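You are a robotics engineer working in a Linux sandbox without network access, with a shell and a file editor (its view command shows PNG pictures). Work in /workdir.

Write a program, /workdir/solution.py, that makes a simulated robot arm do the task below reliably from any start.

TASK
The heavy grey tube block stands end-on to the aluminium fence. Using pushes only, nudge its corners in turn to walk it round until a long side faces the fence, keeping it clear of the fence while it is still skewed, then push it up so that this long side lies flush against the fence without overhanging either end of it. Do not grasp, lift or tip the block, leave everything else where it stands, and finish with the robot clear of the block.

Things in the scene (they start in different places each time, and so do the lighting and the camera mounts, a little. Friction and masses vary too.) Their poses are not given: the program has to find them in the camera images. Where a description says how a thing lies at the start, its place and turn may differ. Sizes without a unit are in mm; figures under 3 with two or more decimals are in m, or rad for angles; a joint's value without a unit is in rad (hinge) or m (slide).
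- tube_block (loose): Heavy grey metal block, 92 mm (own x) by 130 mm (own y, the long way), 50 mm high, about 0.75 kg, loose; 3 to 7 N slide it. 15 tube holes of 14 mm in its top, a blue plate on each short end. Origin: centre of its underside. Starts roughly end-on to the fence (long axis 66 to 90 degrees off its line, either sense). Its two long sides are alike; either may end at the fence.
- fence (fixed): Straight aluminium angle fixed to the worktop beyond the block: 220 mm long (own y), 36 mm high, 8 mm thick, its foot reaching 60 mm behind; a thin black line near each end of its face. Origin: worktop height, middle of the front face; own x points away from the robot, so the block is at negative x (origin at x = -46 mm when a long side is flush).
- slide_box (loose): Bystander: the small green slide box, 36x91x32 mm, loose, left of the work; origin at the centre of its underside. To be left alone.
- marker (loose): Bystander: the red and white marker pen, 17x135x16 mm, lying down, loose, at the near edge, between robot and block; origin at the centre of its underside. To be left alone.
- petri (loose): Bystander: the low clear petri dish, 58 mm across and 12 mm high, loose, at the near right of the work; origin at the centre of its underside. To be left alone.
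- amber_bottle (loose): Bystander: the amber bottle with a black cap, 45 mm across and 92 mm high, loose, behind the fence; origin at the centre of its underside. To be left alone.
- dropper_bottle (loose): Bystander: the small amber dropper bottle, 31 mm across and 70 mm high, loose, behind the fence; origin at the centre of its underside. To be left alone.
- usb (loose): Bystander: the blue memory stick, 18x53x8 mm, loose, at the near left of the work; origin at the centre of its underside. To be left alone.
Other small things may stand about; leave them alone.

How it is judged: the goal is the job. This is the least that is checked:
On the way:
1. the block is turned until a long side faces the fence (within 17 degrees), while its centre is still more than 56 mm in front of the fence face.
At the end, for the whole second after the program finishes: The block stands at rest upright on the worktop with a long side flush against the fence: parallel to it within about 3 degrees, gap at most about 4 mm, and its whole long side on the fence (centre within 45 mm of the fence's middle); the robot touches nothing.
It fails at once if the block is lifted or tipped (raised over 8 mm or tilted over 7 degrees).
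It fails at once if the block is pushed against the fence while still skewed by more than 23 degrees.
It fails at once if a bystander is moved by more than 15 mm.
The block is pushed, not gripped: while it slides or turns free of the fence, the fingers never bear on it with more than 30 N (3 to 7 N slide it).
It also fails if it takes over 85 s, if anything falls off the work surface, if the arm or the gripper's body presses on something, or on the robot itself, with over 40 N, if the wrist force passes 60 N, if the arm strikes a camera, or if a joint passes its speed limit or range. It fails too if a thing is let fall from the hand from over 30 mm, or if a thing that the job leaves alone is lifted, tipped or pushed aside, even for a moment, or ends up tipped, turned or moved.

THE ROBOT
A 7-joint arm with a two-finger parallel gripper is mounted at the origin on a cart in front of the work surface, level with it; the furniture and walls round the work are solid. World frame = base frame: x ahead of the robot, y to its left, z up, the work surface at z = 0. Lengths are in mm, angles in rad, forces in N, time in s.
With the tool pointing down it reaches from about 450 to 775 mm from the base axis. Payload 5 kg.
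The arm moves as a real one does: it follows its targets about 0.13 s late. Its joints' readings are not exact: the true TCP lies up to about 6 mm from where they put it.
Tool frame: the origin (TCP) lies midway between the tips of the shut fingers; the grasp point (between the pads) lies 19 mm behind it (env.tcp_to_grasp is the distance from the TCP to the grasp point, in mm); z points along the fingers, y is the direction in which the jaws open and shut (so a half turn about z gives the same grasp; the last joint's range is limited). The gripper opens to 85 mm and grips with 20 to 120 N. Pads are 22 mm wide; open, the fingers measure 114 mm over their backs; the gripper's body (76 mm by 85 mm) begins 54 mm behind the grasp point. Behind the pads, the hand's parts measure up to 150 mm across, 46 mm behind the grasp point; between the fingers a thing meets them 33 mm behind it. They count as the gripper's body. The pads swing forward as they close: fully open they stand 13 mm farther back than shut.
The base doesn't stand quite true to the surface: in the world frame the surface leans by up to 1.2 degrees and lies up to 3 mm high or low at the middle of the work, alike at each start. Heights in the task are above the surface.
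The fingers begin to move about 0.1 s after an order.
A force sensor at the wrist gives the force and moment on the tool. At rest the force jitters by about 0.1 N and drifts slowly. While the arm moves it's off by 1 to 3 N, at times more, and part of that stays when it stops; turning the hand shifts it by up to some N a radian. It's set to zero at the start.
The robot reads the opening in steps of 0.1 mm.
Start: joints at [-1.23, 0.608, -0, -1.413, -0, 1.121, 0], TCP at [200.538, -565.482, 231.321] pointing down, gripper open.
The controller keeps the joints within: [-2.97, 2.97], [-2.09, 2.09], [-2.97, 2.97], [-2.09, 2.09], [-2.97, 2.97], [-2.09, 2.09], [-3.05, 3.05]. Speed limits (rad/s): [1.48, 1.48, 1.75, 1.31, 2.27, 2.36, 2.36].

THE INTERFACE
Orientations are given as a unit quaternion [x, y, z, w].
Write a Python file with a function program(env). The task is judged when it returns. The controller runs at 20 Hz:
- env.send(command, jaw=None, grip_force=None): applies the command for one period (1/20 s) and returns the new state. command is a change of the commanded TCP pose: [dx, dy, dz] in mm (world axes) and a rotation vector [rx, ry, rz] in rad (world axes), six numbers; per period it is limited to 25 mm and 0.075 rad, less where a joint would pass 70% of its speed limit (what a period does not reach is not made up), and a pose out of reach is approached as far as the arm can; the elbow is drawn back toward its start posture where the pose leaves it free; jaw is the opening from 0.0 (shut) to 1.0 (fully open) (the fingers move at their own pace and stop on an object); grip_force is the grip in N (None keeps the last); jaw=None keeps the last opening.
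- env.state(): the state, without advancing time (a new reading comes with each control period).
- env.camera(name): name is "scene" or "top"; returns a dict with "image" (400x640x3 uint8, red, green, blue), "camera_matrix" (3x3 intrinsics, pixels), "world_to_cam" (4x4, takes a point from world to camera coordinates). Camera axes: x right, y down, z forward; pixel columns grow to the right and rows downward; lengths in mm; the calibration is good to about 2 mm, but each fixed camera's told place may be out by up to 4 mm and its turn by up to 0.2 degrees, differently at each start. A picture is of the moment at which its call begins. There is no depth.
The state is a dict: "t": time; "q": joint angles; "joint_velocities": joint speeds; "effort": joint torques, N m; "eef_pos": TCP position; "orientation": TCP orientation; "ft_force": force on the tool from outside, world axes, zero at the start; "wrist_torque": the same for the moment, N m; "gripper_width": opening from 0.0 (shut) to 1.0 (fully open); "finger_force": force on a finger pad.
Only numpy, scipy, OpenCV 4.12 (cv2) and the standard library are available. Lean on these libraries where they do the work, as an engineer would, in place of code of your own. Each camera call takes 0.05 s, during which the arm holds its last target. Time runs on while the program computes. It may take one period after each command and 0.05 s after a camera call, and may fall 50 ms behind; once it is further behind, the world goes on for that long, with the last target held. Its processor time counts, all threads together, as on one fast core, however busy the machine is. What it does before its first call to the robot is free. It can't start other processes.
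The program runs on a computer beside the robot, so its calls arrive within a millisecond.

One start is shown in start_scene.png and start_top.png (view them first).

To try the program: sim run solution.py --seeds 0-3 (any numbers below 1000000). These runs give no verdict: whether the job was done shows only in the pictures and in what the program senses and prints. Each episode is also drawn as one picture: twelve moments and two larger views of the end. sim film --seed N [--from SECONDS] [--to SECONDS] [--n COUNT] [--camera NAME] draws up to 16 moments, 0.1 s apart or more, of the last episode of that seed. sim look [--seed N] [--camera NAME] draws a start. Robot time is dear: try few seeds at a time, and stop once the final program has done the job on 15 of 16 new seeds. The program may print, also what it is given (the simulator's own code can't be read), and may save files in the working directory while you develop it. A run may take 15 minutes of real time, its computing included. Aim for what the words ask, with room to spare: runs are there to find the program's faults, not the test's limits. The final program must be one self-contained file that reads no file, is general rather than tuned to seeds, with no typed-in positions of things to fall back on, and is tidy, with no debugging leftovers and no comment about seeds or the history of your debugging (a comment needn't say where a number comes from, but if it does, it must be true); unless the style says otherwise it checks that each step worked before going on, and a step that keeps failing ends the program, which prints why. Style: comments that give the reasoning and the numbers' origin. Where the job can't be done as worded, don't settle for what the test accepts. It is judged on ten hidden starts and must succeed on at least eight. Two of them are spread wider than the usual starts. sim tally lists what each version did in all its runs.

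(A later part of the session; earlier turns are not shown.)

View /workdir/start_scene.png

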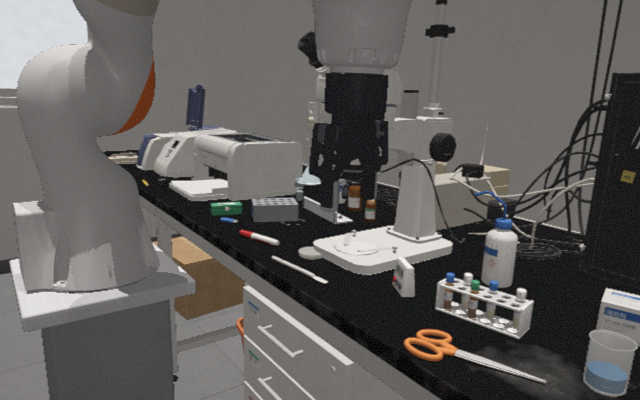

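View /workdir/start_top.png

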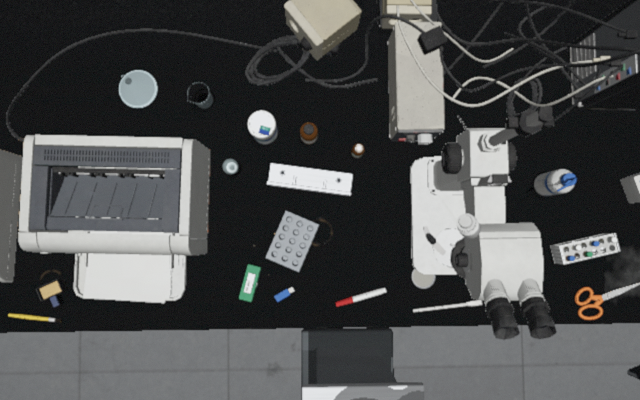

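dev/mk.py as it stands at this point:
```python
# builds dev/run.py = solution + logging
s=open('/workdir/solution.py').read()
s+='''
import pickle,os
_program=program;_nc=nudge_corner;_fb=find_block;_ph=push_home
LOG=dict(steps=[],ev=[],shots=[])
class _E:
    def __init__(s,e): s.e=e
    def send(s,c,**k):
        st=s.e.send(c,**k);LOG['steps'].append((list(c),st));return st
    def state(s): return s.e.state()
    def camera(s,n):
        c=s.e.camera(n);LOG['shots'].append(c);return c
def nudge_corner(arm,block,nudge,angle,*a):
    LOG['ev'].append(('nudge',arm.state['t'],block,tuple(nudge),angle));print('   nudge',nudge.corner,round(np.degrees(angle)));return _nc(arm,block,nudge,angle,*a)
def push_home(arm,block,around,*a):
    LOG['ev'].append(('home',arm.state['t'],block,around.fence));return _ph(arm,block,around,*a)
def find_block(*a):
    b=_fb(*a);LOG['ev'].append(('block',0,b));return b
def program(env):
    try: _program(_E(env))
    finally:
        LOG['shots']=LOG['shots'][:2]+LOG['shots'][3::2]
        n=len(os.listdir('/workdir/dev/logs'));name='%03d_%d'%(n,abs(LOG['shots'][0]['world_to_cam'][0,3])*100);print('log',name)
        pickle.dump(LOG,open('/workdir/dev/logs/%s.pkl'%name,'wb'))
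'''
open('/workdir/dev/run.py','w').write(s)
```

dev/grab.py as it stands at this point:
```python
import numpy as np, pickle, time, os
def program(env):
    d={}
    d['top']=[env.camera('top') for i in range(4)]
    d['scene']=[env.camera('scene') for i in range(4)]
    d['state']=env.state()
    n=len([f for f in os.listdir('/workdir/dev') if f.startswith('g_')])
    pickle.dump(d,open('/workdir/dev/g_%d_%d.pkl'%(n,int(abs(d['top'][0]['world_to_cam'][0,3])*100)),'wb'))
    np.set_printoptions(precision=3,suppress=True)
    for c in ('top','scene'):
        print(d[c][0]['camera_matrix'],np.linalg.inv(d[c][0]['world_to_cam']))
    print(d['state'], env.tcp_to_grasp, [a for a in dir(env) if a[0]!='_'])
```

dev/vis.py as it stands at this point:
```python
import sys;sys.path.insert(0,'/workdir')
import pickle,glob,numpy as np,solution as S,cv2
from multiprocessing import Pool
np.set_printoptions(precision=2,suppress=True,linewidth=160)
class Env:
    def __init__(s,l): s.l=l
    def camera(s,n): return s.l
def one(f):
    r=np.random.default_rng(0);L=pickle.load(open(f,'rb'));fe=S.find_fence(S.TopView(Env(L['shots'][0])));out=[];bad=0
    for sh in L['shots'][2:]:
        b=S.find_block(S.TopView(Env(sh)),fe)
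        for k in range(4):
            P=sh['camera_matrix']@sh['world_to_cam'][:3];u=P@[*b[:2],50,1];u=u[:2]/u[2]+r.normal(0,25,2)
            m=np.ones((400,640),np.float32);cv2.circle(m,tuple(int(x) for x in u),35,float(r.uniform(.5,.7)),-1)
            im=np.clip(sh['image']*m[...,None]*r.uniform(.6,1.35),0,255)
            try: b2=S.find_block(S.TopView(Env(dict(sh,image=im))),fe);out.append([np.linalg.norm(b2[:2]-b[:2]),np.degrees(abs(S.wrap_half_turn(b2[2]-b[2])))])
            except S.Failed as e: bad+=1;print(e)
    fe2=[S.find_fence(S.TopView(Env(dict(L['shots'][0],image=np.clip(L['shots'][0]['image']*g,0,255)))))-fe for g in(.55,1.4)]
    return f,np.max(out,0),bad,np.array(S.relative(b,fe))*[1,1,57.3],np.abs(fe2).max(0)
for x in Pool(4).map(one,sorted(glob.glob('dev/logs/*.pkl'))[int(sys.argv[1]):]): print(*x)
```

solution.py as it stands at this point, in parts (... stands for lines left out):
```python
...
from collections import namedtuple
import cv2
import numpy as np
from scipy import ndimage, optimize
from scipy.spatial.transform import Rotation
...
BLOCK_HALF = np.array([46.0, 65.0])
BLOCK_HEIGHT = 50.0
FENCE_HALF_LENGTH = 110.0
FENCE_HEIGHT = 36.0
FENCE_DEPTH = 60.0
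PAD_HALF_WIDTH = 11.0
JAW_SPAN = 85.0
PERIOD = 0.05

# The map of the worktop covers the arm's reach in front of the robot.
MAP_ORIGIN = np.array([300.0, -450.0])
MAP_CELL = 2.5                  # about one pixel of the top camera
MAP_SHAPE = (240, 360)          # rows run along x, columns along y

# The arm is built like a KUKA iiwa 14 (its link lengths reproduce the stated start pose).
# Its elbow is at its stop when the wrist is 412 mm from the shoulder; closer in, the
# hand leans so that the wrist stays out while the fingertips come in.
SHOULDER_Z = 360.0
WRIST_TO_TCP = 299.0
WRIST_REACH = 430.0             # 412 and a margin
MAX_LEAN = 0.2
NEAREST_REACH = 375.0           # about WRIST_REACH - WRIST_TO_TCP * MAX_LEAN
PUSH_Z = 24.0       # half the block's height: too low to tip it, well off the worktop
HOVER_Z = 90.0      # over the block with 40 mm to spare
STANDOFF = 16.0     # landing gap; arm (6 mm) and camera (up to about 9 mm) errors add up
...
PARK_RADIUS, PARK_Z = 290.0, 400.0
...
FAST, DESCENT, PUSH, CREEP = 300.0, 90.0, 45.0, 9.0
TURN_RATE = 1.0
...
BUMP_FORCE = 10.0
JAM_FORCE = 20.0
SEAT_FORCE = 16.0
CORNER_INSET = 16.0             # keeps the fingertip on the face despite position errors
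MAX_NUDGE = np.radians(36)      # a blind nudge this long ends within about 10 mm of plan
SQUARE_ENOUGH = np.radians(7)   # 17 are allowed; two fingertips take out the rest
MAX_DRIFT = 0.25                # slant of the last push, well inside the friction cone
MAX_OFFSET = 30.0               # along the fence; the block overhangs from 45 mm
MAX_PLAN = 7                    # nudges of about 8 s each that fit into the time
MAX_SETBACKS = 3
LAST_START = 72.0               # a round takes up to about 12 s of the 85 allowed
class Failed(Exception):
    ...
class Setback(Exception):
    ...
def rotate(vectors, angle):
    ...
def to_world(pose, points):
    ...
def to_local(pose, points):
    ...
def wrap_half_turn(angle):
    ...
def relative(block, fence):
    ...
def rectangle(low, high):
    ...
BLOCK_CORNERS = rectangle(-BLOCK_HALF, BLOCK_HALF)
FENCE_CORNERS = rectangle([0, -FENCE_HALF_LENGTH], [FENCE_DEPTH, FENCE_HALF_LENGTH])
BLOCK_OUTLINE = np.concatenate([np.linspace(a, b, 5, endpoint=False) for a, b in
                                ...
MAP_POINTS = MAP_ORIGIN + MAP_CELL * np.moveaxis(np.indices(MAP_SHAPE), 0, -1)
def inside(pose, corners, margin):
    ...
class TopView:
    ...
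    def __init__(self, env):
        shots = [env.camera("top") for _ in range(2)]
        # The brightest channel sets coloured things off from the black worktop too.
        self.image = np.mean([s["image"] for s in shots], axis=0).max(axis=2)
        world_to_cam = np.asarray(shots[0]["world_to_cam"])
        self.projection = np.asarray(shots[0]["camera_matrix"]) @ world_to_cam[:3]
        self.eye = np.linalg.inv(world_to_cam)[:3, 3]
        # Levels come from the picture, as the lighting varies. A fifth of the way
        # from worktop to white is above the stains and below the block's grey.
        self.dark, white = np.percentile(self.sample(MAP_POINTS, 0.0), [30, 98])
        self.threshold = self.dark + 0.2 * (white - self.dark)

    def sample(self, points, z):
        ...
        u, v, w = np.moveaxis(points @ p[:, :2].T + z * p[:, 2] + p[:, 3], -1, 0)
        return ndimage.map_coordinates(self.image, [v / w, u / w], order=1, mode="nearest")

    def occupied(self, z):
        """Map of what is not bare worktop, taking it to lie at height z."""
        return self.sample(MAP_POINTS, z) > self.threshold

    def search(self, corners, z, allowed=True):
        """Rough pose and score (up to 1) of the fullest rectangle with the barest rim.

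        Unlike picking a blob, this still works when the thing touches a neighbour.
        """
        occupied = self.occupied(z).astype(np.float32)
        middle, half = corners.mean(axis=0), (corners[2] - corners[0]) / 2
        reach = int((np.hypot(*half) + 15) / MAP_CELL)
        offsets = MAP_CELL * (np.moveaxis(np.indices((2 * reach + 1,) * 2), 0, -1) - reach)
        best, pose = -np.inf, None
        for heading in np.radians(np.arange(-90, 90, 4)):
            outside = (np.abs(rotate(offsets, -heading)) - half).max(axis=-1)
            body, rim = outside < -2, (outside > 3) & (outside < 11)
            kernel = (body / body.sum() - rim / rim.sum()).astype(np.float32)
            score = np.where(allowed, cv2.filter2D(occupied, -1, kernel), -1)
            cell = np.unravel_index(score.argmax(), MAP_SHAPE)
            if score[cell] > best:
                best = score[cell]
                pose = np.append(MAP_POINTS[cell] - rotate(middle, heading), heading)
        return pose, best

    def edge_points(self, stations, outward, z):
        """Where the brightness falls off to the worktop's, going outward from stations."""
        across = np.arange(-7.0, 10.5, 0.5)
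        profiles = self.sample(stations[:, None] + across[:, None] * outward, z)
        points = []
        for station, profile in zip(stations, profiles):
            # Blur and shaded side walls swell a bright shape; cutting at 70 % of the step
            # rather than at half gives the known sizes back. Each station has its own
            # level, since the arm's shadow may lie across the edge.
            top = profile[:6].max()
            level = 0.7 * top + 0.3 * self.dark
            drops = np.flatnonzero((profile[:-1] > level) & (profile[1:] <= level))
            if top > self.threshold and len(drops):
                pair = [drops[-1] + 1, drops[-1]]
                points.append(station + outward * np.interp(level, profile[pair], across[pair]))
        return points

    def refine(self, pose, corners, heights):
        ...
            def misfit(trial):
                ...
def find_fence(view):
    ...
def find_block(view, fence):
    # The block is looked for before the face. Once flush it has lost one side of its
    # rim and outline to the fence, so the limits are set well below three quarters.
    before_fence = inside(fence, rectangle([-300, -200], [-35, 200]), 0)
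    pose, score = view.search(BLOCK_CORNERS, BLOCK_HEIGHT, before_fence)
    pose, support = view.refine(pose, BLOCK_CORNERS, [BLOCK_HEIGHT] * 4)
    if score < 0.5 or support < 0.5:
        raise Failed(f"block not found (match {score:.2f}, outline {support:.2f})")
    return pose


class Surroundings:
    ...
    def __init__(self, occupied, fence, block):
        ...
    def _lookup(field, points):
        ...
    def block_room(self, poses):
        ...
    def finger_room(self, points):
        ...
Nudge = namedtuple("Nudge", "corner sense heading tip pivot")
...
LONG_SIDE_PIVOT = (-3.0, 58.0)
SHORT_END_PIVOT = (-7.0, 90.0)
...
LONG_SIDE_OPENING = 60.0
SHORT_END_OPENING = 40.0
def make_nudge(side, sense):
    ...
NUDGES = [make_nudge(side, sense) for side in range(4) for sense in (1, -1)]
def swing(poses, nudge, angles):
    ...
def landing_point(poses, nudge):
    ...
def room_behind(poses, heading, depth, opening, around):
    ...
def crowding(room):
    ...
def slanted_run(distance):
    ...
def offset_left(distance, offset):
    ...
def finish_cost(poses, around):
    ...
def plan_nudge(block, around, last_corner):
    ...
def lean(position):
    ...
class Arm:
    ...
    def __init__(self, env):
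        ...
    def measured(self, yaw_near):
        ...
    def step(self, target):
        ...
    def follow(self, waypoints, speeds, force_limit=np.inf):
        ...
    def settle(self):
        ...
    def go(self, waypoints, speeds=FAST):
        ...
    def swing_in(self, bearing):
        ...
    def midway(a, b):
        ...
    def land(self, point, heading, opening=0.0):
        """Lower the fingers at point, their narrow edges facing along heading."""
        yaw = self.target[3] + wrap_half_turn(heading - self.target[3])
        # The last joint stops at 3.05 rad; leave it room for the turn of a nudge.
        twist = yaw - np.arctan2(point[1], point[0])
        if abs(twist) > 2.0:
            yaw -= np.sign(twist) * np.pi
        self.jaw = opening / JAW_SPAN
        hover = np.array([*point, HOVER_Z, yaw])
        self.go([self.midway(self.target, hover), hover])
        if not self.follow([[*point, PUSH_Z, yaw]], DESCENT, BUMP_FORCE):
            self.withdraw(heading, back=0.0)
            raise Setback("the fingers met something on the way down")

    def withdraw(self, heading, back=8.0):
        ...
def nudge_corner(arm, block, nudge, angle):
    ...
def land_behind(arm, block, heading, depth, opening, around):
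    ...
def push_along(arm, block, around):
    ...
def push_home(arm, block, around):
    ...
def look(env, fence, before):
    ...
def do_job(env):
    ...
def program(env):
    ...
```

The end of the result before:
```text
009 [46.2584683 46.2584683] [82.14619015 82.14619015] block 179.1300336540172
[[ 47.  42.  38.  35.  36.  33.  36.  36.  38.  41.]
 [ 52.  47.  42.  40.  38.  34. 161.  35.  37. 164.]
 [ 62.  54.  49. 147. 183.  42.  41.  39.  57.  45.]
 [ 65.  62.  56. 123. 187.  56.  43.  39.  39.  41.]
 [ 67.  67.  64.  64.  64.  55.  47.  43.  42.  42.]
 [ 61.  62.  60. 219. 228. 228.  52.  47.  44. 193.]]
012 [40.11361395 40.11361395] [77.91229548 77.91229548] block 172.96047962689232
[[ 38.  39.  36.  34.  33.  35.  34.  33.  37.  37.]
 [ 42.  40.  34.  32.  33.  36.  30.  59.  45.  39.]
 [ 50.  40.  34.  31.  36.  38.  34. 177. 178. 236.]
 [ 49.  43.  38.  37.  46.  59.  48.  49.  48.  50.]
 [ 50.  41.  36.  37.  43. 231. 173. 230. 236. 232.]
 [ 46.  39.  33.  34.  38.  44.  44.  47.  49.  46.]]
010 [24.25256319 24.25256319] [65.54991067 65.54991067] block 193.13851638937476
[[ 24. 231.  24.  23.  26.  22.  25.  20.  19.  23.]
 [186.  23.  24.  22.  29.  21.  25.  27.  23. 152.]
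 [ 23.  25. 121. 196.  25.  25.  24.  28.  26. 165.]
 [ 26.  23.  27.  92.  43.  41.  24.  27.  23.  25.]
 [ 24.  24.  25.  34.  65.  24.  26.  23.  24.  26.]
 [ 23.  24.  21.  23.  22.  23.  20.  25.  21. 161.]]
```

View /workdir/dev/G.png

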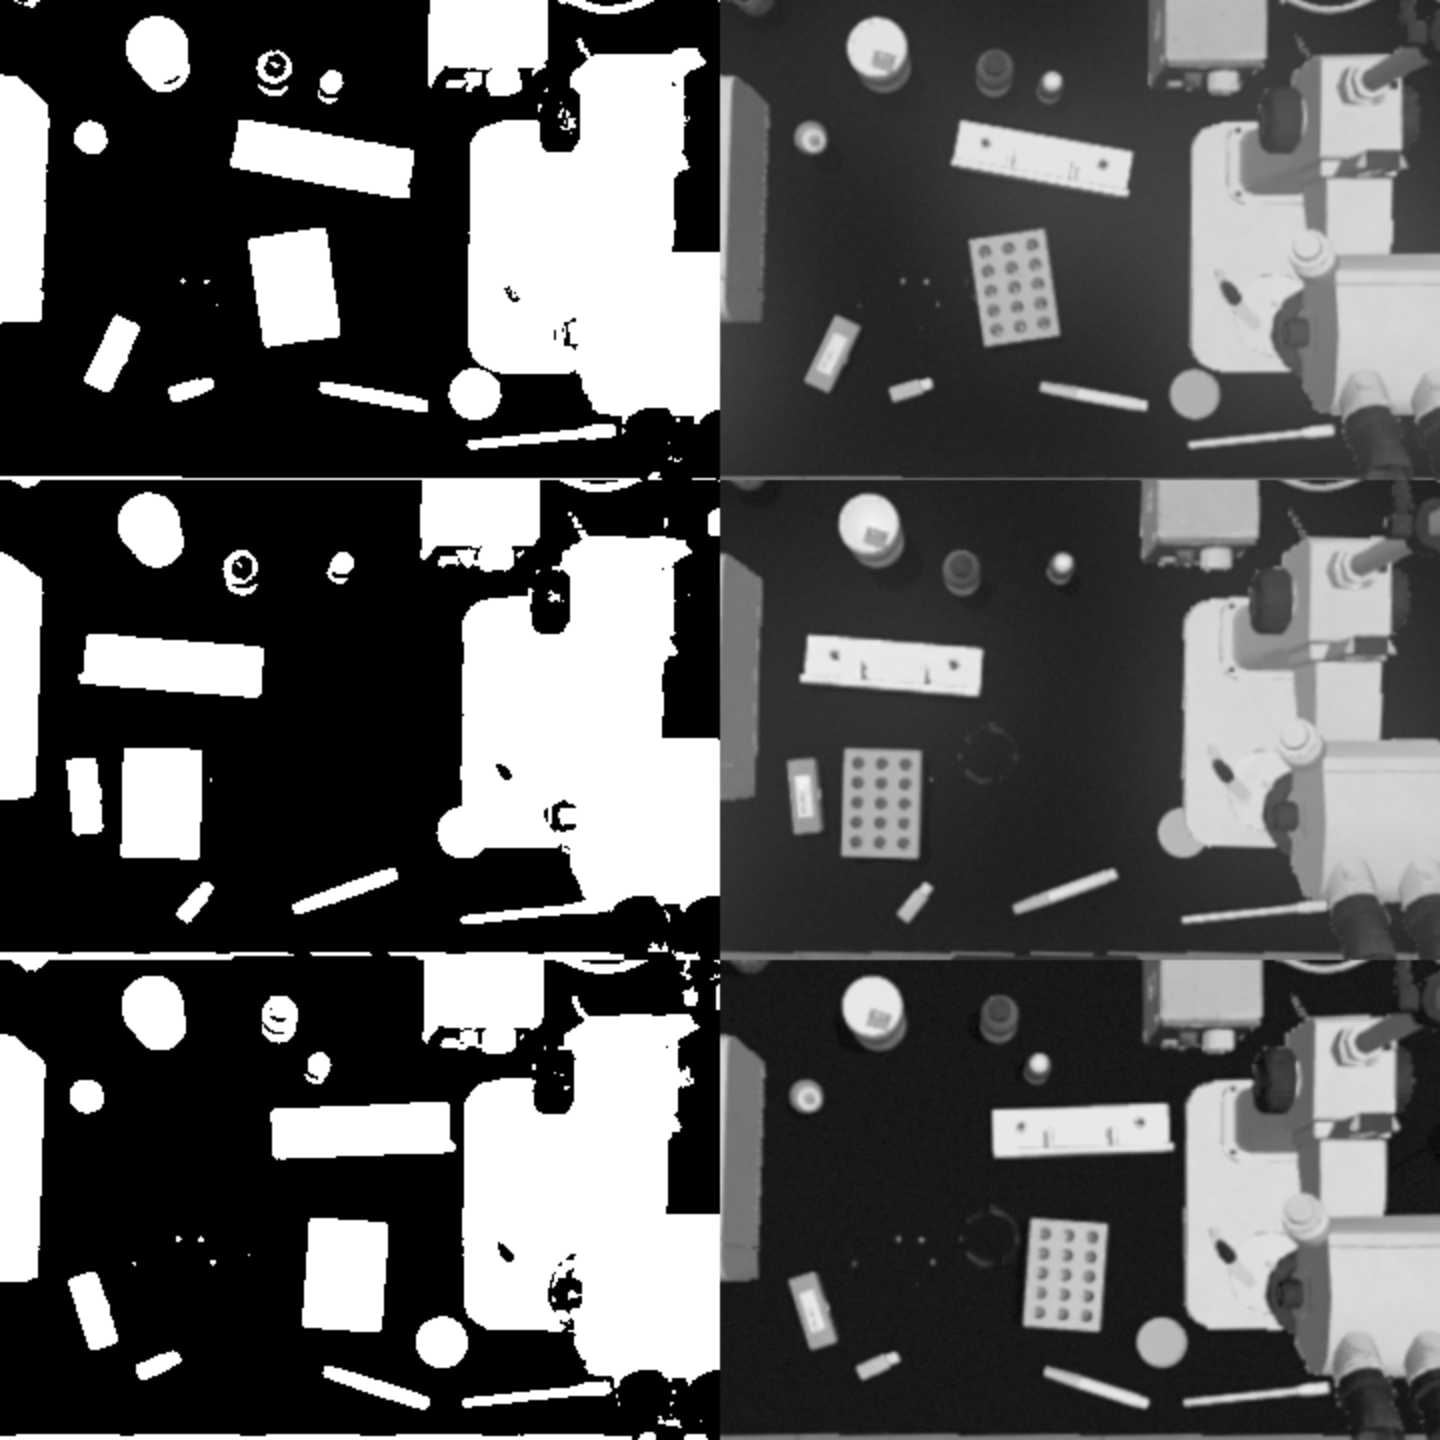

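```bash
cd /workdir; cp solution.py dev/v_prev.py; python3 - <<'E'
s=open('solution.py').read()
def rep(a,b):
    global s
    assert s.count(a)==1,a
    s=s.replace(a,b)
rep('''        # Levels come from the picture, as the lighting varies. A fifth of the way
        # from worktop to white is above the stains and below the block's grey.
        self.dark, white = np.percentile(self.sample(MAP_POINTS, 0.0), [30, 98])
        self.threshold = self.dark + 0.2 * (white - self.dark)
''','''        # Rescale so that worktop is 0 and white is 1 in any lighting. A lamp's glare makes
        # the worktop uneven, so its level is a local mean (20 pixels, some 50 mm) of the
        # bare pixels, grown outward from the darkest parts.
        dark, white = np.percentile(self.sample(MAP_POINTS, 0.0), [30, 98])
        image, worktop = self.image.astype(np.float32), dark
        for _ in range(6):
            bare = (image < worktop + BRIGHT / 2 * (white - worktop)).astype(np.float32)
            total, weight = (cv2.GaussianBlur(a, (0, 0), 20) for a in (image * bare, bare))
            worktop = (total + 1e-3 * dark) / (weight + 1e-3)
        self.image = (image - worktop) / (white - worktop)
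''')
rep("> self.threshold\n","> BRIGHT\n")
rep("            level = 0.7 * top + 0.3 * self.dark\n","            level = 0.7 * top\n")
rep("top > self.threshold and","top > BRIGHT and")
rep("MAP_SHAPE = (240, 360)          # rows run along x, columns along y\n","MAP_SHAPE = (240, 360)          # rows run along x, columns along y\nBRIGHT = 0.2                    # from worktop (0) to white (1): over stains, under the block\n")
rep("if abs(twist) > 2.0:","if abs(twist) > 1.7:")
rep("# The last joint stops at 3.05 rad; leave it room for the turn of a nudge.","# The last joint stops at 3.05 rad; leave it room for the turn of a nudge (0.63)\n        # and for the swing back to park.")
open('solution.py','w').write(s)
E
cat > dev/gl2.py <<'E'
import sys;sys.path.insert(0,'/workdir');sys.path.insert(0,'/workdir/dev')
import pickle,glob,time,numpy as np,solution as S,v_prev as O,cv2
from multiprocessing import Pool
np.set_printoptions(precision=2,suppress=True,linewidth=160)
class Env:
    def __init__(s,l): s.l=l
    def camera(s,n): return s.l
def one(f):
    r=np.random.default_rng(int(f[9:12]));L=pickle.load(open(f,'rb'));sh=L['shots'][0]
    t=time.process_time();v=S.TopView(Env(sh));t=time.process_time()-t
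    fe=S.find_fence(v);b=S.find_block(v,fe);a=S.Surroundings(v.occupied(15.),fe,b);out=[]
    end=np.array(S.relative(S.find_block(S.TopView(Env(L['shots'][-1])),fe),fe))*[1,1,57.3]
    for k in range(3):
        yy,xx=np.indices((400,640));c=r.uniform([250,150],[400,300]);g=r.uniform(40,70)*np.exp(-((xx-c[0])**2+(yy-c[1])**2)/2/60**2)
        im=sh['image']+g[...,None]*(1-sh['image']/255)
        row=[]
        for M in(O,S):
            try:
                v2=M.TopView(Env(dict(sh,image=im)));f2=M.find_fence(v2);b2=M.find_block(v2,f2);a2=M.Surroundings(v2.occupied(15.),f2,b2)
                row.append('%.1f/%d'%(np.linalg.norm(b2[:2]-b[:2]),np.abs(a2.to_things-a.to_things)[20:140,130:320].max()))
            except M.Failed as e: row.append('FAIL')
        out.append(row)
    return f[9:12],round(t,2),end,out
for x in Pool(4).map(one,sorted(glob.glob('dev/logs/*.pkl'))): print(*x)
E
export OMP_NUM_THREADS=1; python3 dev/gl2.py; python3 dev/vis.py 6
```

```text
000 0.17 [47.53 -0.33 -0.51] [['0.1/2', '0.0/2'], ['0.1/154', '0.0/2'], ['0.1/154', '0.0/2']]
001 0.2 [46.89 -8.79 -0.42] [['0.2/175', '0.0/2'], ['0.4/112', '0.0/2'], ['0.4/175', '0.1/2']]
002 0.17 [46.93  0.55 -0.77] [['0.1/98', '0.0/2'], ['0.0/105', '0.0/2'], ['0.0/30', '0.0/2']]
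003 0.2 [198.4    5.83   0.47] [['0.1/107', '0.0/2'], ['0.2/55', '0.0/2'], ['0.2/95', '0.0/2']]
004 0.18 [47.3   3.49 -0.39] [['0.1/134', '0.0/2'], ['0.3/45', '0.0/2'], ['0.1/109', '0.0/2']]
005 0.18 [176.29 -29.89  -0.83] [['0.4/105', '0.0/2'], ['0.1/98', '0.0/2'], ['0.1/98', '0.0/2']]
006 0.16 [46.39  0.52 -0.56] [['0.2/116', '0.0/2'], ['0.2/116', '0.0/2'], ['0.4/116', '0.0/2']]
007 0.18 [46.66 -2.08 -0.58] [['0.4/111', '0.1/4'], ['0.1/111', '0.0/98'], ['0.1/125', '0.0/98']]
008 0.16 [47.5  -0.82 -0.46] [['0.1/154', '0.0/2'], ['0.2/11', '0.0/2'], ['0.1/154', '0.0/2']]
009 0.17 [46.25  4.46 -0.05] [['FAIL', '0.1/2'], ['0.4/121', '0.0/2'], ['0.2/4', '0.0/2']]
010 0.17 [46.76 -1.49 -0.25] [['FAIL', '0.0/2'], ['0.0/138', '0.0/115'], ['0.4/138', '0.1/7']]
011 0.16 [46.61 -0.41 -0.48] [['0.1/154', '0.0/2'], ['0.1/116', '0.0/2'], ['0.1/116', '0.0/2']]
012 0.18 [46.76 -7.98 -0.47] [['0.2/6', '0.0/4'], ['0.3/57', '0.0/4'], ['0.2/92', '0.0/4']]
013 0.17 [46.42 -0.99 -0.27] [['0.4/134', '0.0/2'], ['0.1/113', '0.0/2'], ['0.1/71', '0.0/2']]
014 0.17 [47.21 -1.63 -0.52] [['0.3/92', '0.0/2'], ['0.3/125', '0.0/2'], ['0.3/120', '0.0/2']]
block not found (match 0.61, outline 0.00)
block not found (match 0.61, outline 0.00)
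dev/logs/006_12339.pkl [0.41 0.22] 0 [46.39  0.52 -0.56] [0.41 0.01 0.  ]
dev/logs/007_12768.pkl [0.39 0.22] 0 [46.66 -2.08 -0.58] [0.57 0.2  0.  ]
dev/logs/008_12898.pkl [0.82 0.34] 0 [47.5  -0.82 -0.46] [0.65 0.25 0.  ]
dev/logs/009_8822.pkl [23.14  0.16] 0 [46.25  4.46 -0.05] [0.64 0.32 0.  ]
dev/logs/010_9502.pkl [0.9  0.47] 0 [46.76 -1.49 -0.25] [0.63 0.46 0.  ]
dev/logs/011_11186.pkl [2.08 0.49] 0 [46.61 -0.41 -0.48] [0.75 0.01 0.  ]
dev/logs/012_15561.pkl [1.12 0.18] 2 [46.76 -7.98 -0.47] [0.52 0.21 0.  ]
dev/logs/013_13297.pkl [0.32 0.21] 0 [46.42 -0.99 -0.27] [0.54 0.26 0.  ]
dev/logs/014_15775.pkl [1.54 0.81] 0 [47.21 -1.63 -0.52] [0.54 0.28 0.  ]
```

```bash
cd /workdir; cat > dev/sh.py <<'E'
import sys;sys.path.insert(0,'/workdir')
import pickle,glob,numpy as np,solution as S,cv2
from scipy import ndimage as N
class Env:
    def __init__(s,l): s.l=l
    def camera(s,n): return s.l
for f in sorted(glob.glob('dev/logs/*.pkl'))[6:]:
    L=pickle.load(open(f,'rb'));a,b=[N.uniform_filter(L['shots'][i]['image'].max(2).astype(float),2)[140:315,200:450] for i in(0,2)]
    print(f[9:12],'real shadow ratio on bright things',np.percentile((b/a)[a>130],[0,.3]).round(2))
o=[]
for k in('009','012'):
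    r=np.random.default_rng(0);L=pickle.load(open(glob.glob('dev/logs/%s*'%k)[0],'rb'));fe=S.find_fence(S.TopView(Env(L['shots'][0])))
    for sh in L['shots'][2:]:
        b=S.find_block(S.TopView(Env(sh)),fe)
        for k in range(4):
            P=sh['camera_matrix']@sh['world_to_cam'][:3];u=P@[*b[:2],50,1];u=u[:2]/u[2]+r.normal(0,25,2)
            m=np.ones((400,640),np.float32);s=float(r.uniform(.5,.7));cv2.circle(m,tuple(int(x) for x in u),35,s,-1);g=r.uniform(.6,1.35)
            v=S.TopView(Env(dict(sh,image=np.clip(sh['image']*m[...,None]*g,0,255))))
            try: e=np.linalg.norm(S.find_block(v,fe)[:2]-b[:2])
            except S.Failed: e=99
            if e>3: print(s,g,e);o.append(np.hstack([np.clip(v.sample(S.MAP_POINTS,50)*200+40,0,255),255*v.occupied(50.)])[::-1,::-1])
if o: cv2.imwrite('dev/G.png',cv2.resize(np.vstack(o).astype(np.uint8),None,fx=1.5,fy=1.5))
E
python3 dev/sh.py
```

View /workdir/dev/G.png

```text
006 real shadow ratio on bright things [0.99 0.99]
007 real shadow ratio on bright things [0.61 0.64]
008 real shadow ratio on bright things [0.99 0.99]
009 real shadow ratio on bright things [0.87 0.88]
010 real shadow ratio on bright things [0.93 0.94]
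011 real shadow ratio on bright things [0.87 0.89]
012 real shadow ratio on bright things [0.99 0.99]
013 real shadow ratio on bright things [0.99 0.99]
014 real shadow ratio on bright things [0.87 0.89]
0.5672234121091321 0.7127096001711293 22.993134358375684
0.5461284417987495 0.6390159757983072 23.027643270545468
0.5181506091238244 1.035249289490138 23.1371125098521
0.5885505657949063 1.2982629869858662 99
0.6228746493897993 0.6212740238351407 99
```

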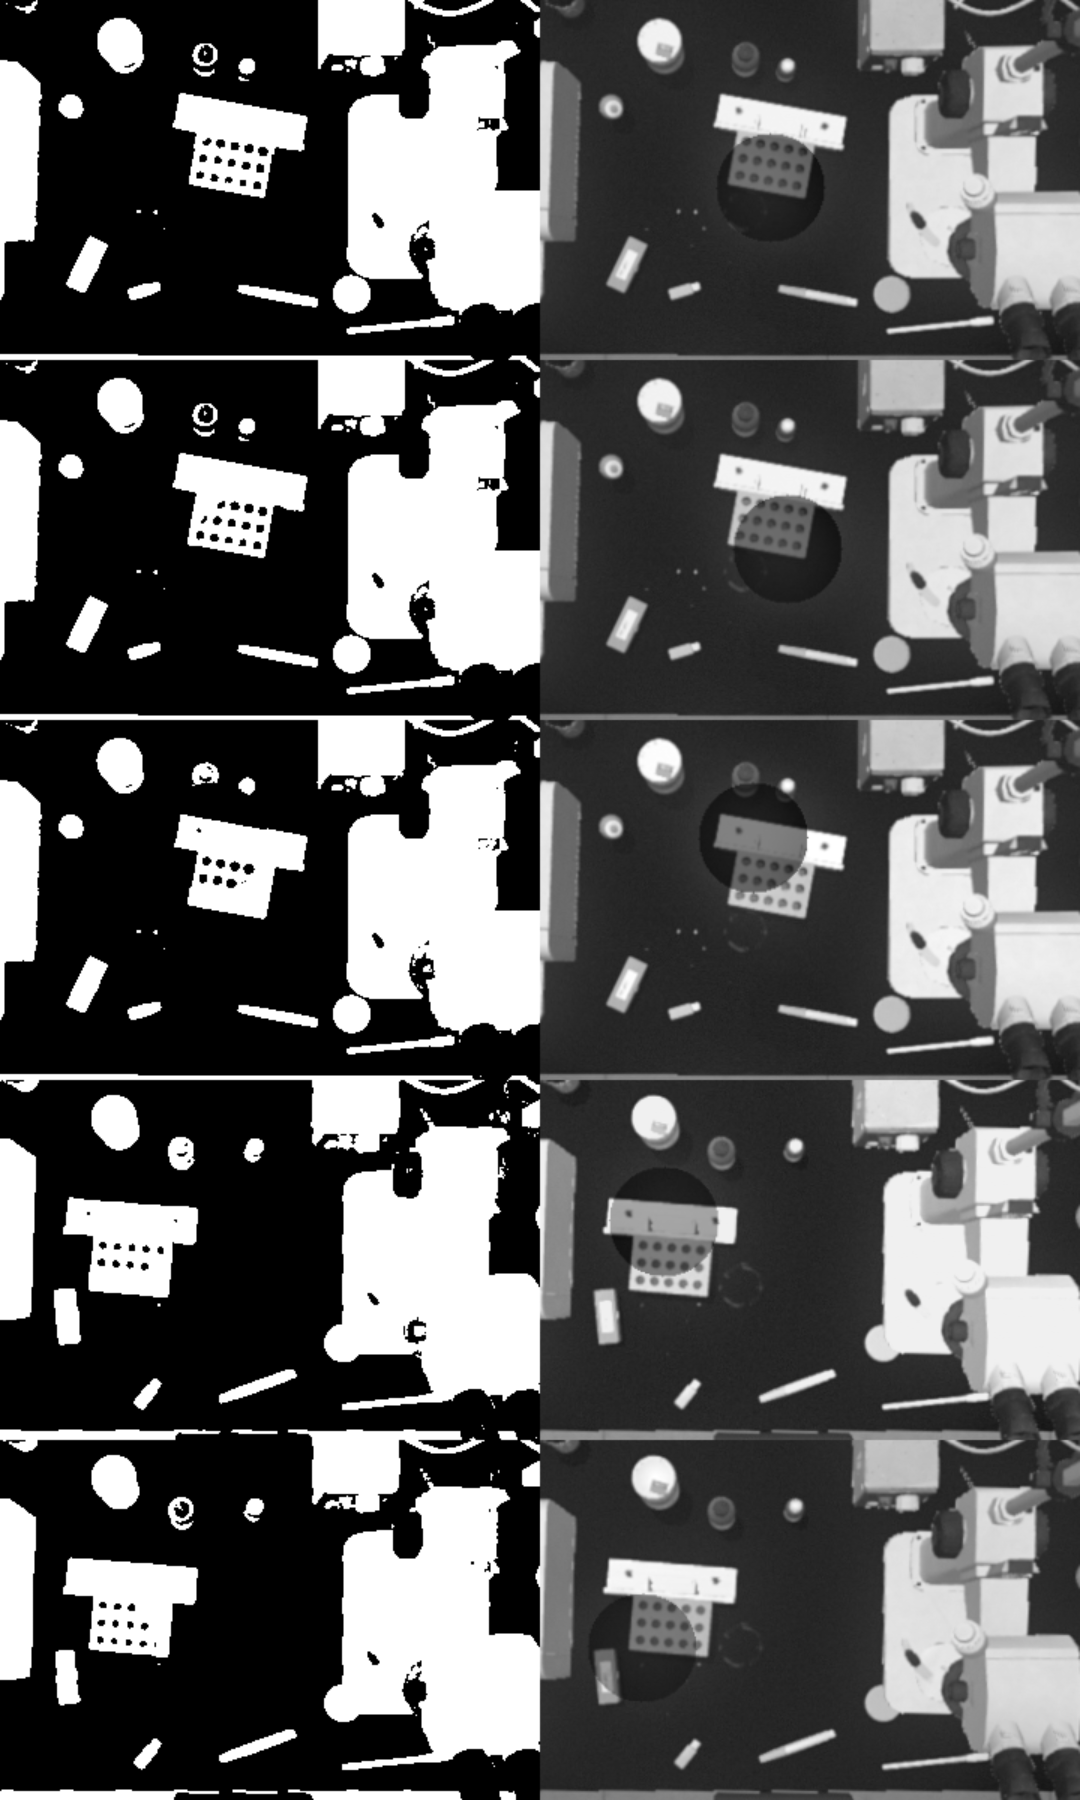

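```bash
cd /workdir; python3 - <<'E'
s=open('solution.py').read()
def rep(a,b):
    global s
    assert s.count(a)==1,a
    s=s.replace(a,b)
rep("def search(self, corners, z, allowed=True):","def search(self, corners, z, region=True):")
rep('''        occupied = self.occupied(z).astype(np.float32)
''','''        # Shaded holes are as dark as the worktop, but belong to the thing around them.
        occupied = (ndimage.binary_fill_holes(self.occupied(z)) & region).astype(np.float32)
''')
rep("score = np.where(allowed, cv2.filter2D(occupied, -1, kernel), -1)","score = cv2.filter2D(occupied, -1, kernel)")
a=s.index("    # The block is looked for before");b=s.index('        raise Failed(f"block not found')
s=s[:a]+'''    before_fence = inside(fence, rectangle([-330, -200], [0, 200]), 0)
    pose, score = view.search(BLOCK_CORNERS, BLOCK_HEIGHT, before_fence)
    pose, support = view.refine(pose, BLOCK_CORNERS, [BLOCK_HEIGHT] * 4)
    # Once flush, the block has lost a quarter of its outline to the fence.
    if score < 0.7 or support < 0.5:
'''+s[b:]
open('solution.py','w').write(s)
E
export OMP_NUM_THREADS=1; python3 dev/vis.py 0; cat > dev/sc.py <<'E'
import sys;sys.path.insert(0,'/workdir')
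import pickle,glob,numpy as np,solution as S
class Env:
    def __init__(s,l): s.l=l
    def camera(s,n): return s.l
for f in sorted(glob.glob('dev/logs/*.pkl'))[6:]:
    L=pickle.load(open(f,'rb'));v=S.TopView(Env(L['shots'][0]));fe=S.find_fence(v);b=S.find_block(v,fe)
    reg=S.inside(fe,S.rectangle([-330,-200],[0,200]),0)
    print(f[9:12],'block',v.search(S.BLOCK_CORNERS,50,reg)[1],'best decoy',v.search(S.BLOCK_CORNERS,50,reg&~S.inside(b,S.BLOCK_CORNERS,12))[1],'fence',v.search(S.FENCE_CORNERS,18)[1])
E
python3 dev/sc.py
```

```text
dev/logs/000_12898.pkl [0.57 0.34] 0 [47.53 -0.33 -0.51] [0.65 0.25 0.  ]
dev/logs/001_12784.pkl [1.13 0.44] 0 [46.89 -8.79 -0.43] [0.59 0.16 0.  ]
dev/logs/002_12928.pkl [0.53 0.24] 0 [46.92  0.55 -0.77] [0.52 0.31 0.  ]
dev/logs/003_12339.pkl [0.4  0.22] 0 [198.4    5.83   0.47] [0.41 0.01 0.  ]
dev/logs/004_13701.pkl [0.77 0.28] 0 [47.3   3.49 -0.39] [0.5  0.16 0.  ]
dev/logs/005_12768.pkl [0.34 0.14] 0 [176.29 -29.89  -0.83] [0.57 0.2  0.  ]
dev/logs/006_12339.pkl [0.41 0.22] 0 [46.39  0.53 -0.55] [0.41 0.01 0.  ]
dev/logs/007_12768.pkl [0.39 0.19] 0 [46.66 -2.08 -0.58] [0.57 0.2  0.  ]
dev/logs/008_12898.pkl [1.14 0.34] 0 [47.5  -0.82 -0.46] [0.65 0.25 0.  ]
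dev/logs/009_8822.pkl [0.84 0.29] 0 [46.25  4.46 -0.05] [0.64 0.32 0.  ]
dev/logs/010_9502.pkl [0.89 0.46] 0 [46.77 -1.49 -0.25] [0.63 0.46 0.  ]
dev/logs/011_11186.pkl [2.54 0.49] 0 [46.61 -0.41 -0.48] [0.75 0.01 0.  ]
dev/logs/012_15561.pkl [1.12 0.18] 0 [46.76 -7.98 -0.47] [0.52 0.21 0.  ]
dev/logs/013_13297.pkl [0.32 0.17] 0 [46.42 -1.   -0.28] [0.54 0.26 0.  ]
dev/logs/014_15775.pkl [1.61 0.77] 0 [47.22 -1.62 -0.54] [0.54 0.28 0.  ]
006 block 0.990625 best decoy 0.5564074 fence 0.9949874
007 block 0.960815 best decoy 0.34085745 fence 0.9911167
008 block 1.0 best decoy 0.23969972 fence 0.9774436
009 block 1.0 best decoy 0.204867 fence 0.99749374
010 block 1.0 best decoy 0.7678852 fence 0.9936224
011 block 0.9751553 best decoy 0.644888 fence 0.966386
012 block 0.975 best decoy 0.57202166 fence 0.97461927
013 block 0.9984424 best decoy 0.4859524 fence 0.9736842
014 block 0.96833336 best decoy 0.2322305 fence 0.96811223
```

```bash
cd /workdir; python3 - <<'E'
s=open('solution.py').read()
def rep(a,b):
    global s
    assert s.count(a)==1,a
    s=s.replace(a,b)
rep("def search(self, corners, z, region=True):","def search(self, corners, z, centres=True, counted=True):")
rep('''        Unlike picking a blob, this still works when the thing touches a neighbour.
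''','''        Unlike picking a blob, this still works when the thing touches a neighbour.
        The two masks say where its centre may lie and which cells count as filled.
''')
rep("& region)","& counted)")
rep("score = cv2.filter2D(occupied, -1, kernel)","score = np.where(centres, cv2.filter2D(occupied, -1, kernel), -1)")
rep('''    before_fence = inside(fence, rectangle([-330, -200], [0, 200]), 0)
    pose, score = view.search(BLOCK_CORNERS, BLOCK_HEIGHT, before_fence)
''','''    before_fence = inside(fence, rectangle([-300, -170], [-35, 170]), 0)
    pose, score = view.search(BLOCK_CORNERS, BLOCK_HEIGHT, before_fence,
                              ~inside(fence, FENCE_CORNERS, 0))
''')
open('solution.py','w').write(s)
s=open('dev/sc.py').read()
s=s.replace("[-330,-200],[0,200]","[-300,-170],[-35,170]").replace("50,reg)","50,reg,~S.inside(fe,S.FENCE_CORNERS,0))").replace("reg&~S.inside(b","reg,~S.inside(fe,S.FENCE_CORNERS,0)&~S.inside(b")
open('dev/sc.py','w').write(s)
E
export OMP_NUM_THREADS=1; python3 dev/vis.py 4; python3 dev/sc.py; awk 'length>100' solution.py; md5sum solution.py
```

```text
dev/logs/004_13701.pkl [0.77 0.28] 0 [47.3   3.49 -0.39] [0.5  0.16 0.  ]
dev/logs/005_12768.pkl [0.34 0.14] 0 [176.29 -29.89  -0.83] [0.57 0.2  0.  ]
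dev/logs/006_12339.pkl [0.41 0.22] 0 [46.39  0.53 -0.55] [0.41 0.01 0.  ]
dev/logs/007_12768.pkl [0.39 0.19] 0 [46.66 -2.08 -0.58] [0.57 0.2  0.  ]
dev/logs/008_12898.pkl [1.14 0.34] 0 [47.5  -0.82 -0.46] [0.65 0.25 0.  ]
dev/logs/009_8822.pkl [0.84 0.29] 0 [46.25  4.46 -0.05] [0.64 0.32 0.  ]
dev/logs/010_9502.pkl [0.89 0.46] 0 [46.77 -1.49 -0.25] [0.63 0.46 0.  ]
dev/logs/011_11186.pkl [2.54 0.49] 0 [46.61 -0.41 -0.48] [0.75 0.01 0.  ]
dev/logs/012_15561.pkl [1.12 0.18] 0 [46.76 -7.98 -0.47] [0.52 0.21 0.  ]
dev/logs/013_13297.pkl [0.32 0.17] 0 [46.42 -1.   -0.28] [0.54 0.26 0.  ]
dev/logs/014_15775.pkl [1.61 0.77] 0 [47.22 -1.62 -0.54] [0.54 0.28 0.  ]
006 block 0.990625 best decoy 0.41091776 fence 0.9949874
007 block 0.960815 best decoy 0.34085745 fence 0.9911167
008 block 1.0 best decoy 0.21690142 fence 0.9774436
009 block 1.0 best decoy 0.29625654 fence 0.99749374
010 block 1.0 best decoy 0.46159667 fence 0.9936224
011 block 0.9751553 best decoy 0.49546218 fence 0.966386
012 block 0.975 best decoy 0.30908066 fence 0.97461927
013 block 0.9984424 best decoy 0.37142974 fence 0.9736842
014 block 0.96833336 best decoy 0.2589891 fence 0.96811223
1b50b69d037356d7ebad2b4a88be8c58  solution.py
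```

```bash
cd /workdir; python3 dev/mk.py; sim run dev/run.py --seeds 200-206 | grep -v -e drawn -e printed -e nudge\ [0-9]; python3 dev/by.py 15
```

```text
seed 200: ran (40.45 s, 1.8 s of it while the program computed)
  peaks (forces smoothed over 0.04 s; joint_speed as a share of its limit): {'wrist_N': 23.01, 'joint_speed': 0.54}
      4.2 s: block centre 144.2 mm from the fence, 4.4 mm off its middle, skew 84.1 deg
     12.9 s: block centre 156.5 mm from the fence, -24.2 mm off its middle, skew 52.1 deg
     20.2 s: block centre 133.0 mm from the fence, -10.9 mm off its middle, skew 24.0 deg
     28.6 s: block centre 154.6 mm from the fence, -13.7 mm off its middle, skew -1.1 deg
     39.1 s: block centre 47.2 mm from the fence, -0.4 mm off its middle, skew -0.4 deg
    done: the block lies flush against the fence
    log 016_8756
seed 201: ran (42.07 s, 1.77 s of it while the program computed)
  peaks (forces smoothed over 0.04 s; joint_speed as a share of its limit): {'wrist_N': 18.13, 'joint_speed': 0.52}
      4.2 s: block centre 142.1 mm from the fence, 2.3 mm off its middle, skew -88.2 deg
     12.9 s: block centre 151.4 mm from the fence, 25.4 mm off its middle, skew -60.1 deg
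     21.2 s: block centre 121.5 mm from the fence, 58.2 mm off its middle, skew -32.1 deg
     30.1 s: block centre 132.5 mm from the fence, 8.0 mm off its middle, skew -1.0 deg
     40.8 s: block centre 47.4 mm from the fence, -0.3 mm off its middle, skew -0.9 deg
    done: the block lies flush against the fence
    log 017_8871
seed 202: stopped at 24.72 s: the arm or the gripper's body pressed on something with over 40 N (arm wrist1 on microscope_c1) (24.72 s, 1.38 s of it while the program computed)
  peaks (forces smoothed over 0.04 s; joint_speed as a share of its limit): {'wrist_N': 2.71, 'joint_speed': 0.6}
      4.2 s: block centre 150.1 mm from the fence, -3.3 mm off its middle, skew -74.6 deg
     11.6 s: block centre 143.2 mm from the fence, -17.7 mm off its middle, skew -61.5 deg
     20.2 s: block centre 167.8 mm from the fence, -1.1 mm off its middle, skew -27.7 deg
    log 015_9535
seed 203: ran (48.9 s, 2.15 s of it while the program computed)
  peaks (forces smoothed over 0.04 s; joint_speed as a share of its limit): {'wrist_N': 18.64, 'joint_speed': 0.53}
      4.5 s: block centre 148.8 mm from the fence, 25.8 mm off its middle, skew 87.1 deg
     12.6 s: block centre 152.7 mm from the fence, 45.2 mm off its middle, skew -72.7 deg
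     21.1 s: block centre 135.9 mm from the fence, 22.1 mm off its middle, skew -44.4 deg
     28.8 s: block centre 118.7 mm from the fence, 50.1 mm off its middle, skew -25.3 deg
     37.3 s: block centre 122.6 mm from the fence, 13.2 mm off its middle, skew -0.9 deg
     47.6 s: block centre 47.1 mm from the fence, -0.0 mm off its middle, skew -0.3 deg
    done: the block lies flush against the fence
    log 018_10958
seed 204: ran (41.08 s, 1.78 s of it while the program computed)
  peaks (forces smoothed over 0.04 s; joint_speed as a share of its limit): {'wrist_N': 19.66, 'joint_speed': 0.54}
      4.8 s: block centre 154.8 mm from the fence, -21.1 mm off its middle, skew 79.6 deg
     13.5 s: block centre 107.1 mm from the fence, -45.4 mm off its middle, skew 50.4 deg
     21.7 s: block centre 119.9 mm from the fence, -24.2 mm off its middle, skew 34.3 deg
     30.6 s: block centre 79.8 mm from the fence, -13.3 mm off its middle, skew -0.5 deg
     39.8 s: block centre 46.9 mm from the fence, -7.5 mm off its middle, skew -0.1 deg
    done: the block lies flush against the fence
    log 020_11214
seed 205: stopped at 6.86 s: the arm or the gripper's body pressed on something with over 40 N (arm wrist1 on microscope_c1) (6.86 s, 0.7 s of it while the program computed)
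  peaks (forces smoothed over 0.04 s; joint_speed as a share of its limit): {'wrist_N': 2.71, 'joint_speed': 0.52}
      4.0 s: block centre 147.3 mm from the fence, -24.6 mm off its middle, skew 71.3 deg
    log 019_13465
seed 206: ran (35.03 s, 1.83 s of it while the program computed)
  peaks (forces smoothed over 0.04 s; joint_speed as a share of its limit): {'wrist_N': 22.08, 'joint_speed': 0.51}
      4.4 s: block centre 137.0 mm from the fence, -26.7 mm off its middle, skew -73.5 deg
     13.5 s: block centre 114.0 mm from the fence, -58.7 mm off its middle, skew -35.4 deg
     23.1 s: block centre 105.7 mm from the fence, -11.3 mm off its middle, skew -0.5 deg
     33.7 s: block centre 45.7 mm from the fence, -0.4 mm off its middle, skew 0.0 deg
    done: the block lies flush against the fence
    log 021_9911
7 run
dev/logs/015_9535.pkl things 11 max centroid shift 3.2 min block room between pushes 40.0
dev/logs/016_8756.pkl things 12 max centroid shift 1.3 min block room between pushes 55.0
dev/logs/017_8871.pkl things 12 max centroid shift 31.2 min block room between pushes 49.0
dev/logs/018_10958.pkl things 12 max centroid shift 0.7 min block room between pushes 27.0
dev/logs/019_13465.pkl things 12 max centroid shift 0.4 min block room between pushes 35.0
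dev/logs/020_11214.pkl things 10 max centroid shift 1.2 min block room between pushes 28.0
dev/logs/021_9911.pkl things 13 max centroid shift 0.7 min block room between pushes 38.0
```

```bash
cd /workdir; cat > dev/col.py <<'E'
import sys;sys.path.insert(0,'/workdir')
import pickle,glob,numpy as np
from scipy.spatial.transform import Rotation as R
np.set_printoptions(precision=2,suppress=True,linewidth=170)
def fk(q):
    M=np.eye(3);p=np.zeros(3);o=[]
    for qi,ax,l in zip(q,['z','y','z','-y','z','y','z'],[360,0,420,0,400,0,299.3]):
        M=M@R.from_euler(ax[-1],-qi if ax[0]=='-' else qi).as_matrix();p=p+M@[0,0,l];o.append(p)
    return o
for f in sorted(glob.glob('dev/logs/*.pkl')):
    L=pickle.load(open(f,'rb'));st=[s for _,s in L['steps']]
    if f[9:12] in('015','019'):
        for s in st[-13::2]: o=fk(s['q']);print(f[9:12],round(s['t'],2),s['eef_pos'],'elbow',o[2].round(),'wrist',o[4].round(),s['q'],s['effort'][:3])
    else:
        c=[s for s in st if s['t']>4 and s['eef_pos'][2]<200];s=min(c,key=lambda s:s['eef_pos'][1]);o=fk(s['q']);print(f[9:12],'rightmost',s['eef_pos'].round(),'elbow',o[2].round(),'wrist',o[4].round())
E
python3 dev/col.py; sim film --seed 205 --from 6.5 --to 6.86 --n 2 --camera top
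```

View /workdir/dev/B.png

```bash
cd /workdir; ls -t pics | head -12
```

```text
000 rightmost [509. -31.  78.] elbow [260. -10. 690.] wrist [509. -31. 377.]
001 rightmost [579. -58.  57.] elbow [305. -30. 647.] wrist [580. -58. 357.]
002 rightmost [577. -59.  85.] elbow [291. -21. 662.] wrist [577. -59. 385.]
003 rightmost [552. -35.  38.] elbow [302. -31. 650.] wrist [552. -35. 338.]
004 rightmost [478. 147. 194.] elbow [174.  59. 738.] wrist [478. 147. 493.]
005 rightmost [500. -27.  82.] elbow [254.   6. 695.] wrist [500. -27. 381.]
006 rightmost [610. -42.  85.] elbow [308. -16. 645.] wrist [610. -42. 384.]
007 rightmost [508. -55.  47.] elbow [279. -29. 673.] wrist [508. -55. 347.]
008 rightmost [500. -13.  87.] elbow [249. -15. 698.] wrist [500. -13. 387.]
009 rightmost [597.  17.  28.] elbow [328. -25. 621.] wrist [597.  17. 328.]
010 rightmost [428. -35.  38.] elbow [252.  -5. 696.] wrist [428. -35. 338.]
011 rightmost [602. -67.  61.] elbow [316. -20. 636.] wrist [602. -67. 361.]
012 rightmost [554.  79.  90.] elbow [274.  56. 674.] wrist [554.  79. 389.]
013 rightmost [427.  -3.  28.] elbow [259. -50. 687.] wrist [429.  -3. 328.]
014 rightmost [477. -39.  82.] elbow [240. -28. 703.] wrist [477. -39. 381.]
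015 24.07 [462.67 -48.81  23.82] elbow [273. -45. 676.] wrist [463. -49. 323.] [-0.16  0.72  0.07 -1.93 -0.1   0.49  0.13] [  0.96 -52.02   0.49]
015 24.18 [466.37 -51.37  23.82] elbow [275. -48. 674.] wrist [466. -51. 323.] [-0.17  0.73  0.08 -1.92 -0.11  0.5   0.1 ] [  0.37 -52.37   1.02]
015 24.27 [470.17 -53.79  23.82] elbow [276. -51. 673.] wrist [470. -54. 323.] [-0.18  0.73  0.09 -1.91 -0.12  0.51  0.07] [  0.93 -52.78   0.89]
015 24.38 [474.05 -56.06  23.82] elbow [277. -54. 671.] wrist [474. -56. 323.] [-0.19  0.74  0.09 -1.9  -0.13  0.52  0.03] [  0.32 -53.14   1.42]
015 24.48 [478.01 -58.18  23.82] elbow [278. -57. 670.] wrist [478. -58. 323.] [-0.2   0.74  0.1  -1.88 -0.14  0.52 -0.  ] [  1.17 -53.66   1.15]
015 24.57 [481.86 -60.08  23.82] elbow [279. -60. 668.] wrist [482. -60. 323.] [-0.21  0.75  0.11 -1.87 -0.15  0.53 -0.03] [  1.92 -54.89   1.12]
015 24.68 [484.58 -60.39  23.79] elbow [280. -61. 667.] wrist [485. -61. 323.] [-0.21  0.75  0.11 -1.86 -0.15  0.54 -0.06] [-14.11 -53.63 -11.75]
016 rightmost [586. -40.  61.] elbow [308.  -3. 646.] wrist [586. -40. 361.]
017 rightmost [589. -35.  28.] elbow [324. -25. 627.] wrist [589. -35. 328.]
018 rightmost [466.  40.  34.] elbow [268.  35. 681.] wrist [466.  40. 334.]
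019 6.25 [472.06 -72.2   90.  ] elbow [226. -82. 704.] wrist [472. -72. 389.] [-0.35  0.61  0.25 -1.9  -0.23  0.66 -1.08] [  0.83 -50.09   2.92]
019 6.35 [472.06 -72.2   90.  ] elbow [226. -81. 705.] wrist [472. -72. 389.] [-0.34  0.61  0.24 -1.9  -0.23  0.66 -1.09] [  0.88 -50.13   2.84]
019 6.45 [472.06 -72.2   90.  ] elbow [226. -80. 705.] wrist [472. -72. 389.] [-0.34  0.61  0.24 -1.9  -0.22  0.66 -1.09] [  0.44 -50.07   2.95]
019 6.55 [472.09 -72.21  89.66] elbow [227. -78. 705.] wrist [472. -72. 389.] [-0.33  0.61  0.23 -1.9  -0.21  0.66 -1.1 ] [  0.84 -46.8    2.57]
019 6.65 [472.15 -72.21  87.25] elbow [228. -77. 704.] wrist [472. -72. 387.] [-0.33  0.61  0.22 -1.9  -0.21  0.65 -1.1 ] [  1.08 -45.27   2.27]
019 6.75 [472.18 -72.24  81.71] elbow [232. -77. 701.] wrist [472. -72. 381.] [-0.32  0.62  0.21 -1.9  -0.21  0.64 -1.1 ] [  0.05 -46.53   2.81]
019 6.85 [472.56 -71.55  74.13] elbow [238. -77. 698.] wrist [472. -72. 374.] [-0.31  0.64  0.21 -1.9  -0.21  0.63 -1.1 ] [-20.67 -24.89 -16.22]
020 rightmost [614.  87.  90.] elbow [305.  59. 642.] wrist [614.  87. 390.]
021 rightmost [521.  19.  85.] elbow [261.  18. 688.] wrist [521.  19. 384.]
picture: /workdir/pics/part_2_205.png
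```

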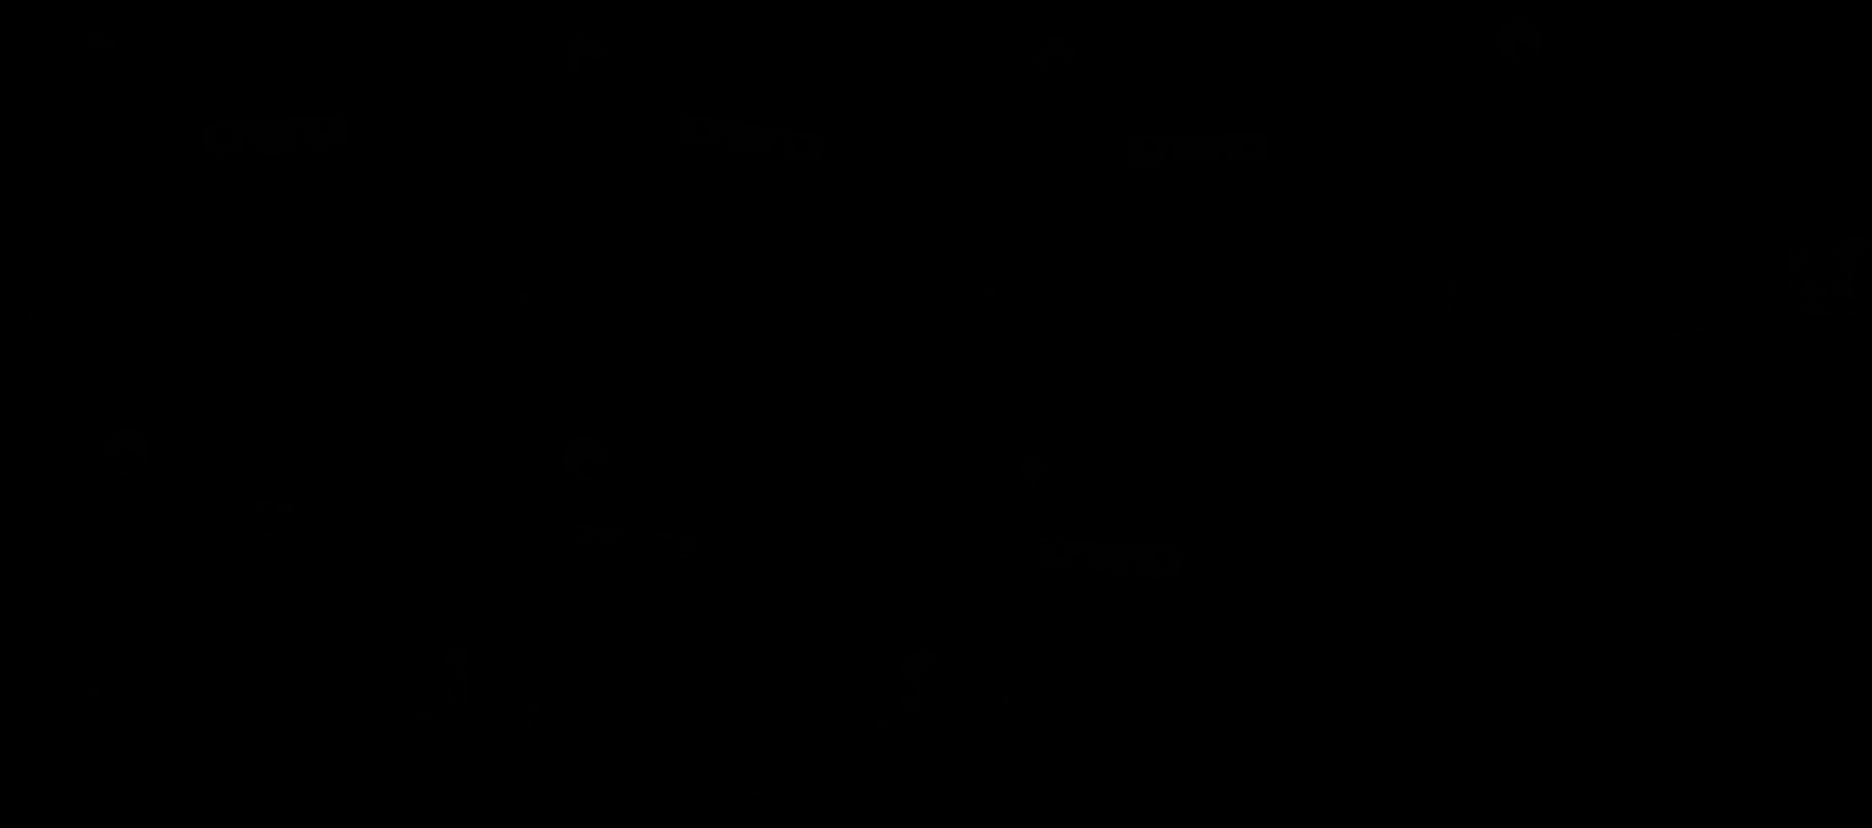

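```text
part_2_205.png
film_28_206.png
film_28_205.png
film_28_204.png
film_28_203.png
film_28_202.png
film_28_201.png
film_28_200.png
film_21_105.png
film_21_104.png
film_21_103.png
film_21_102.png
```

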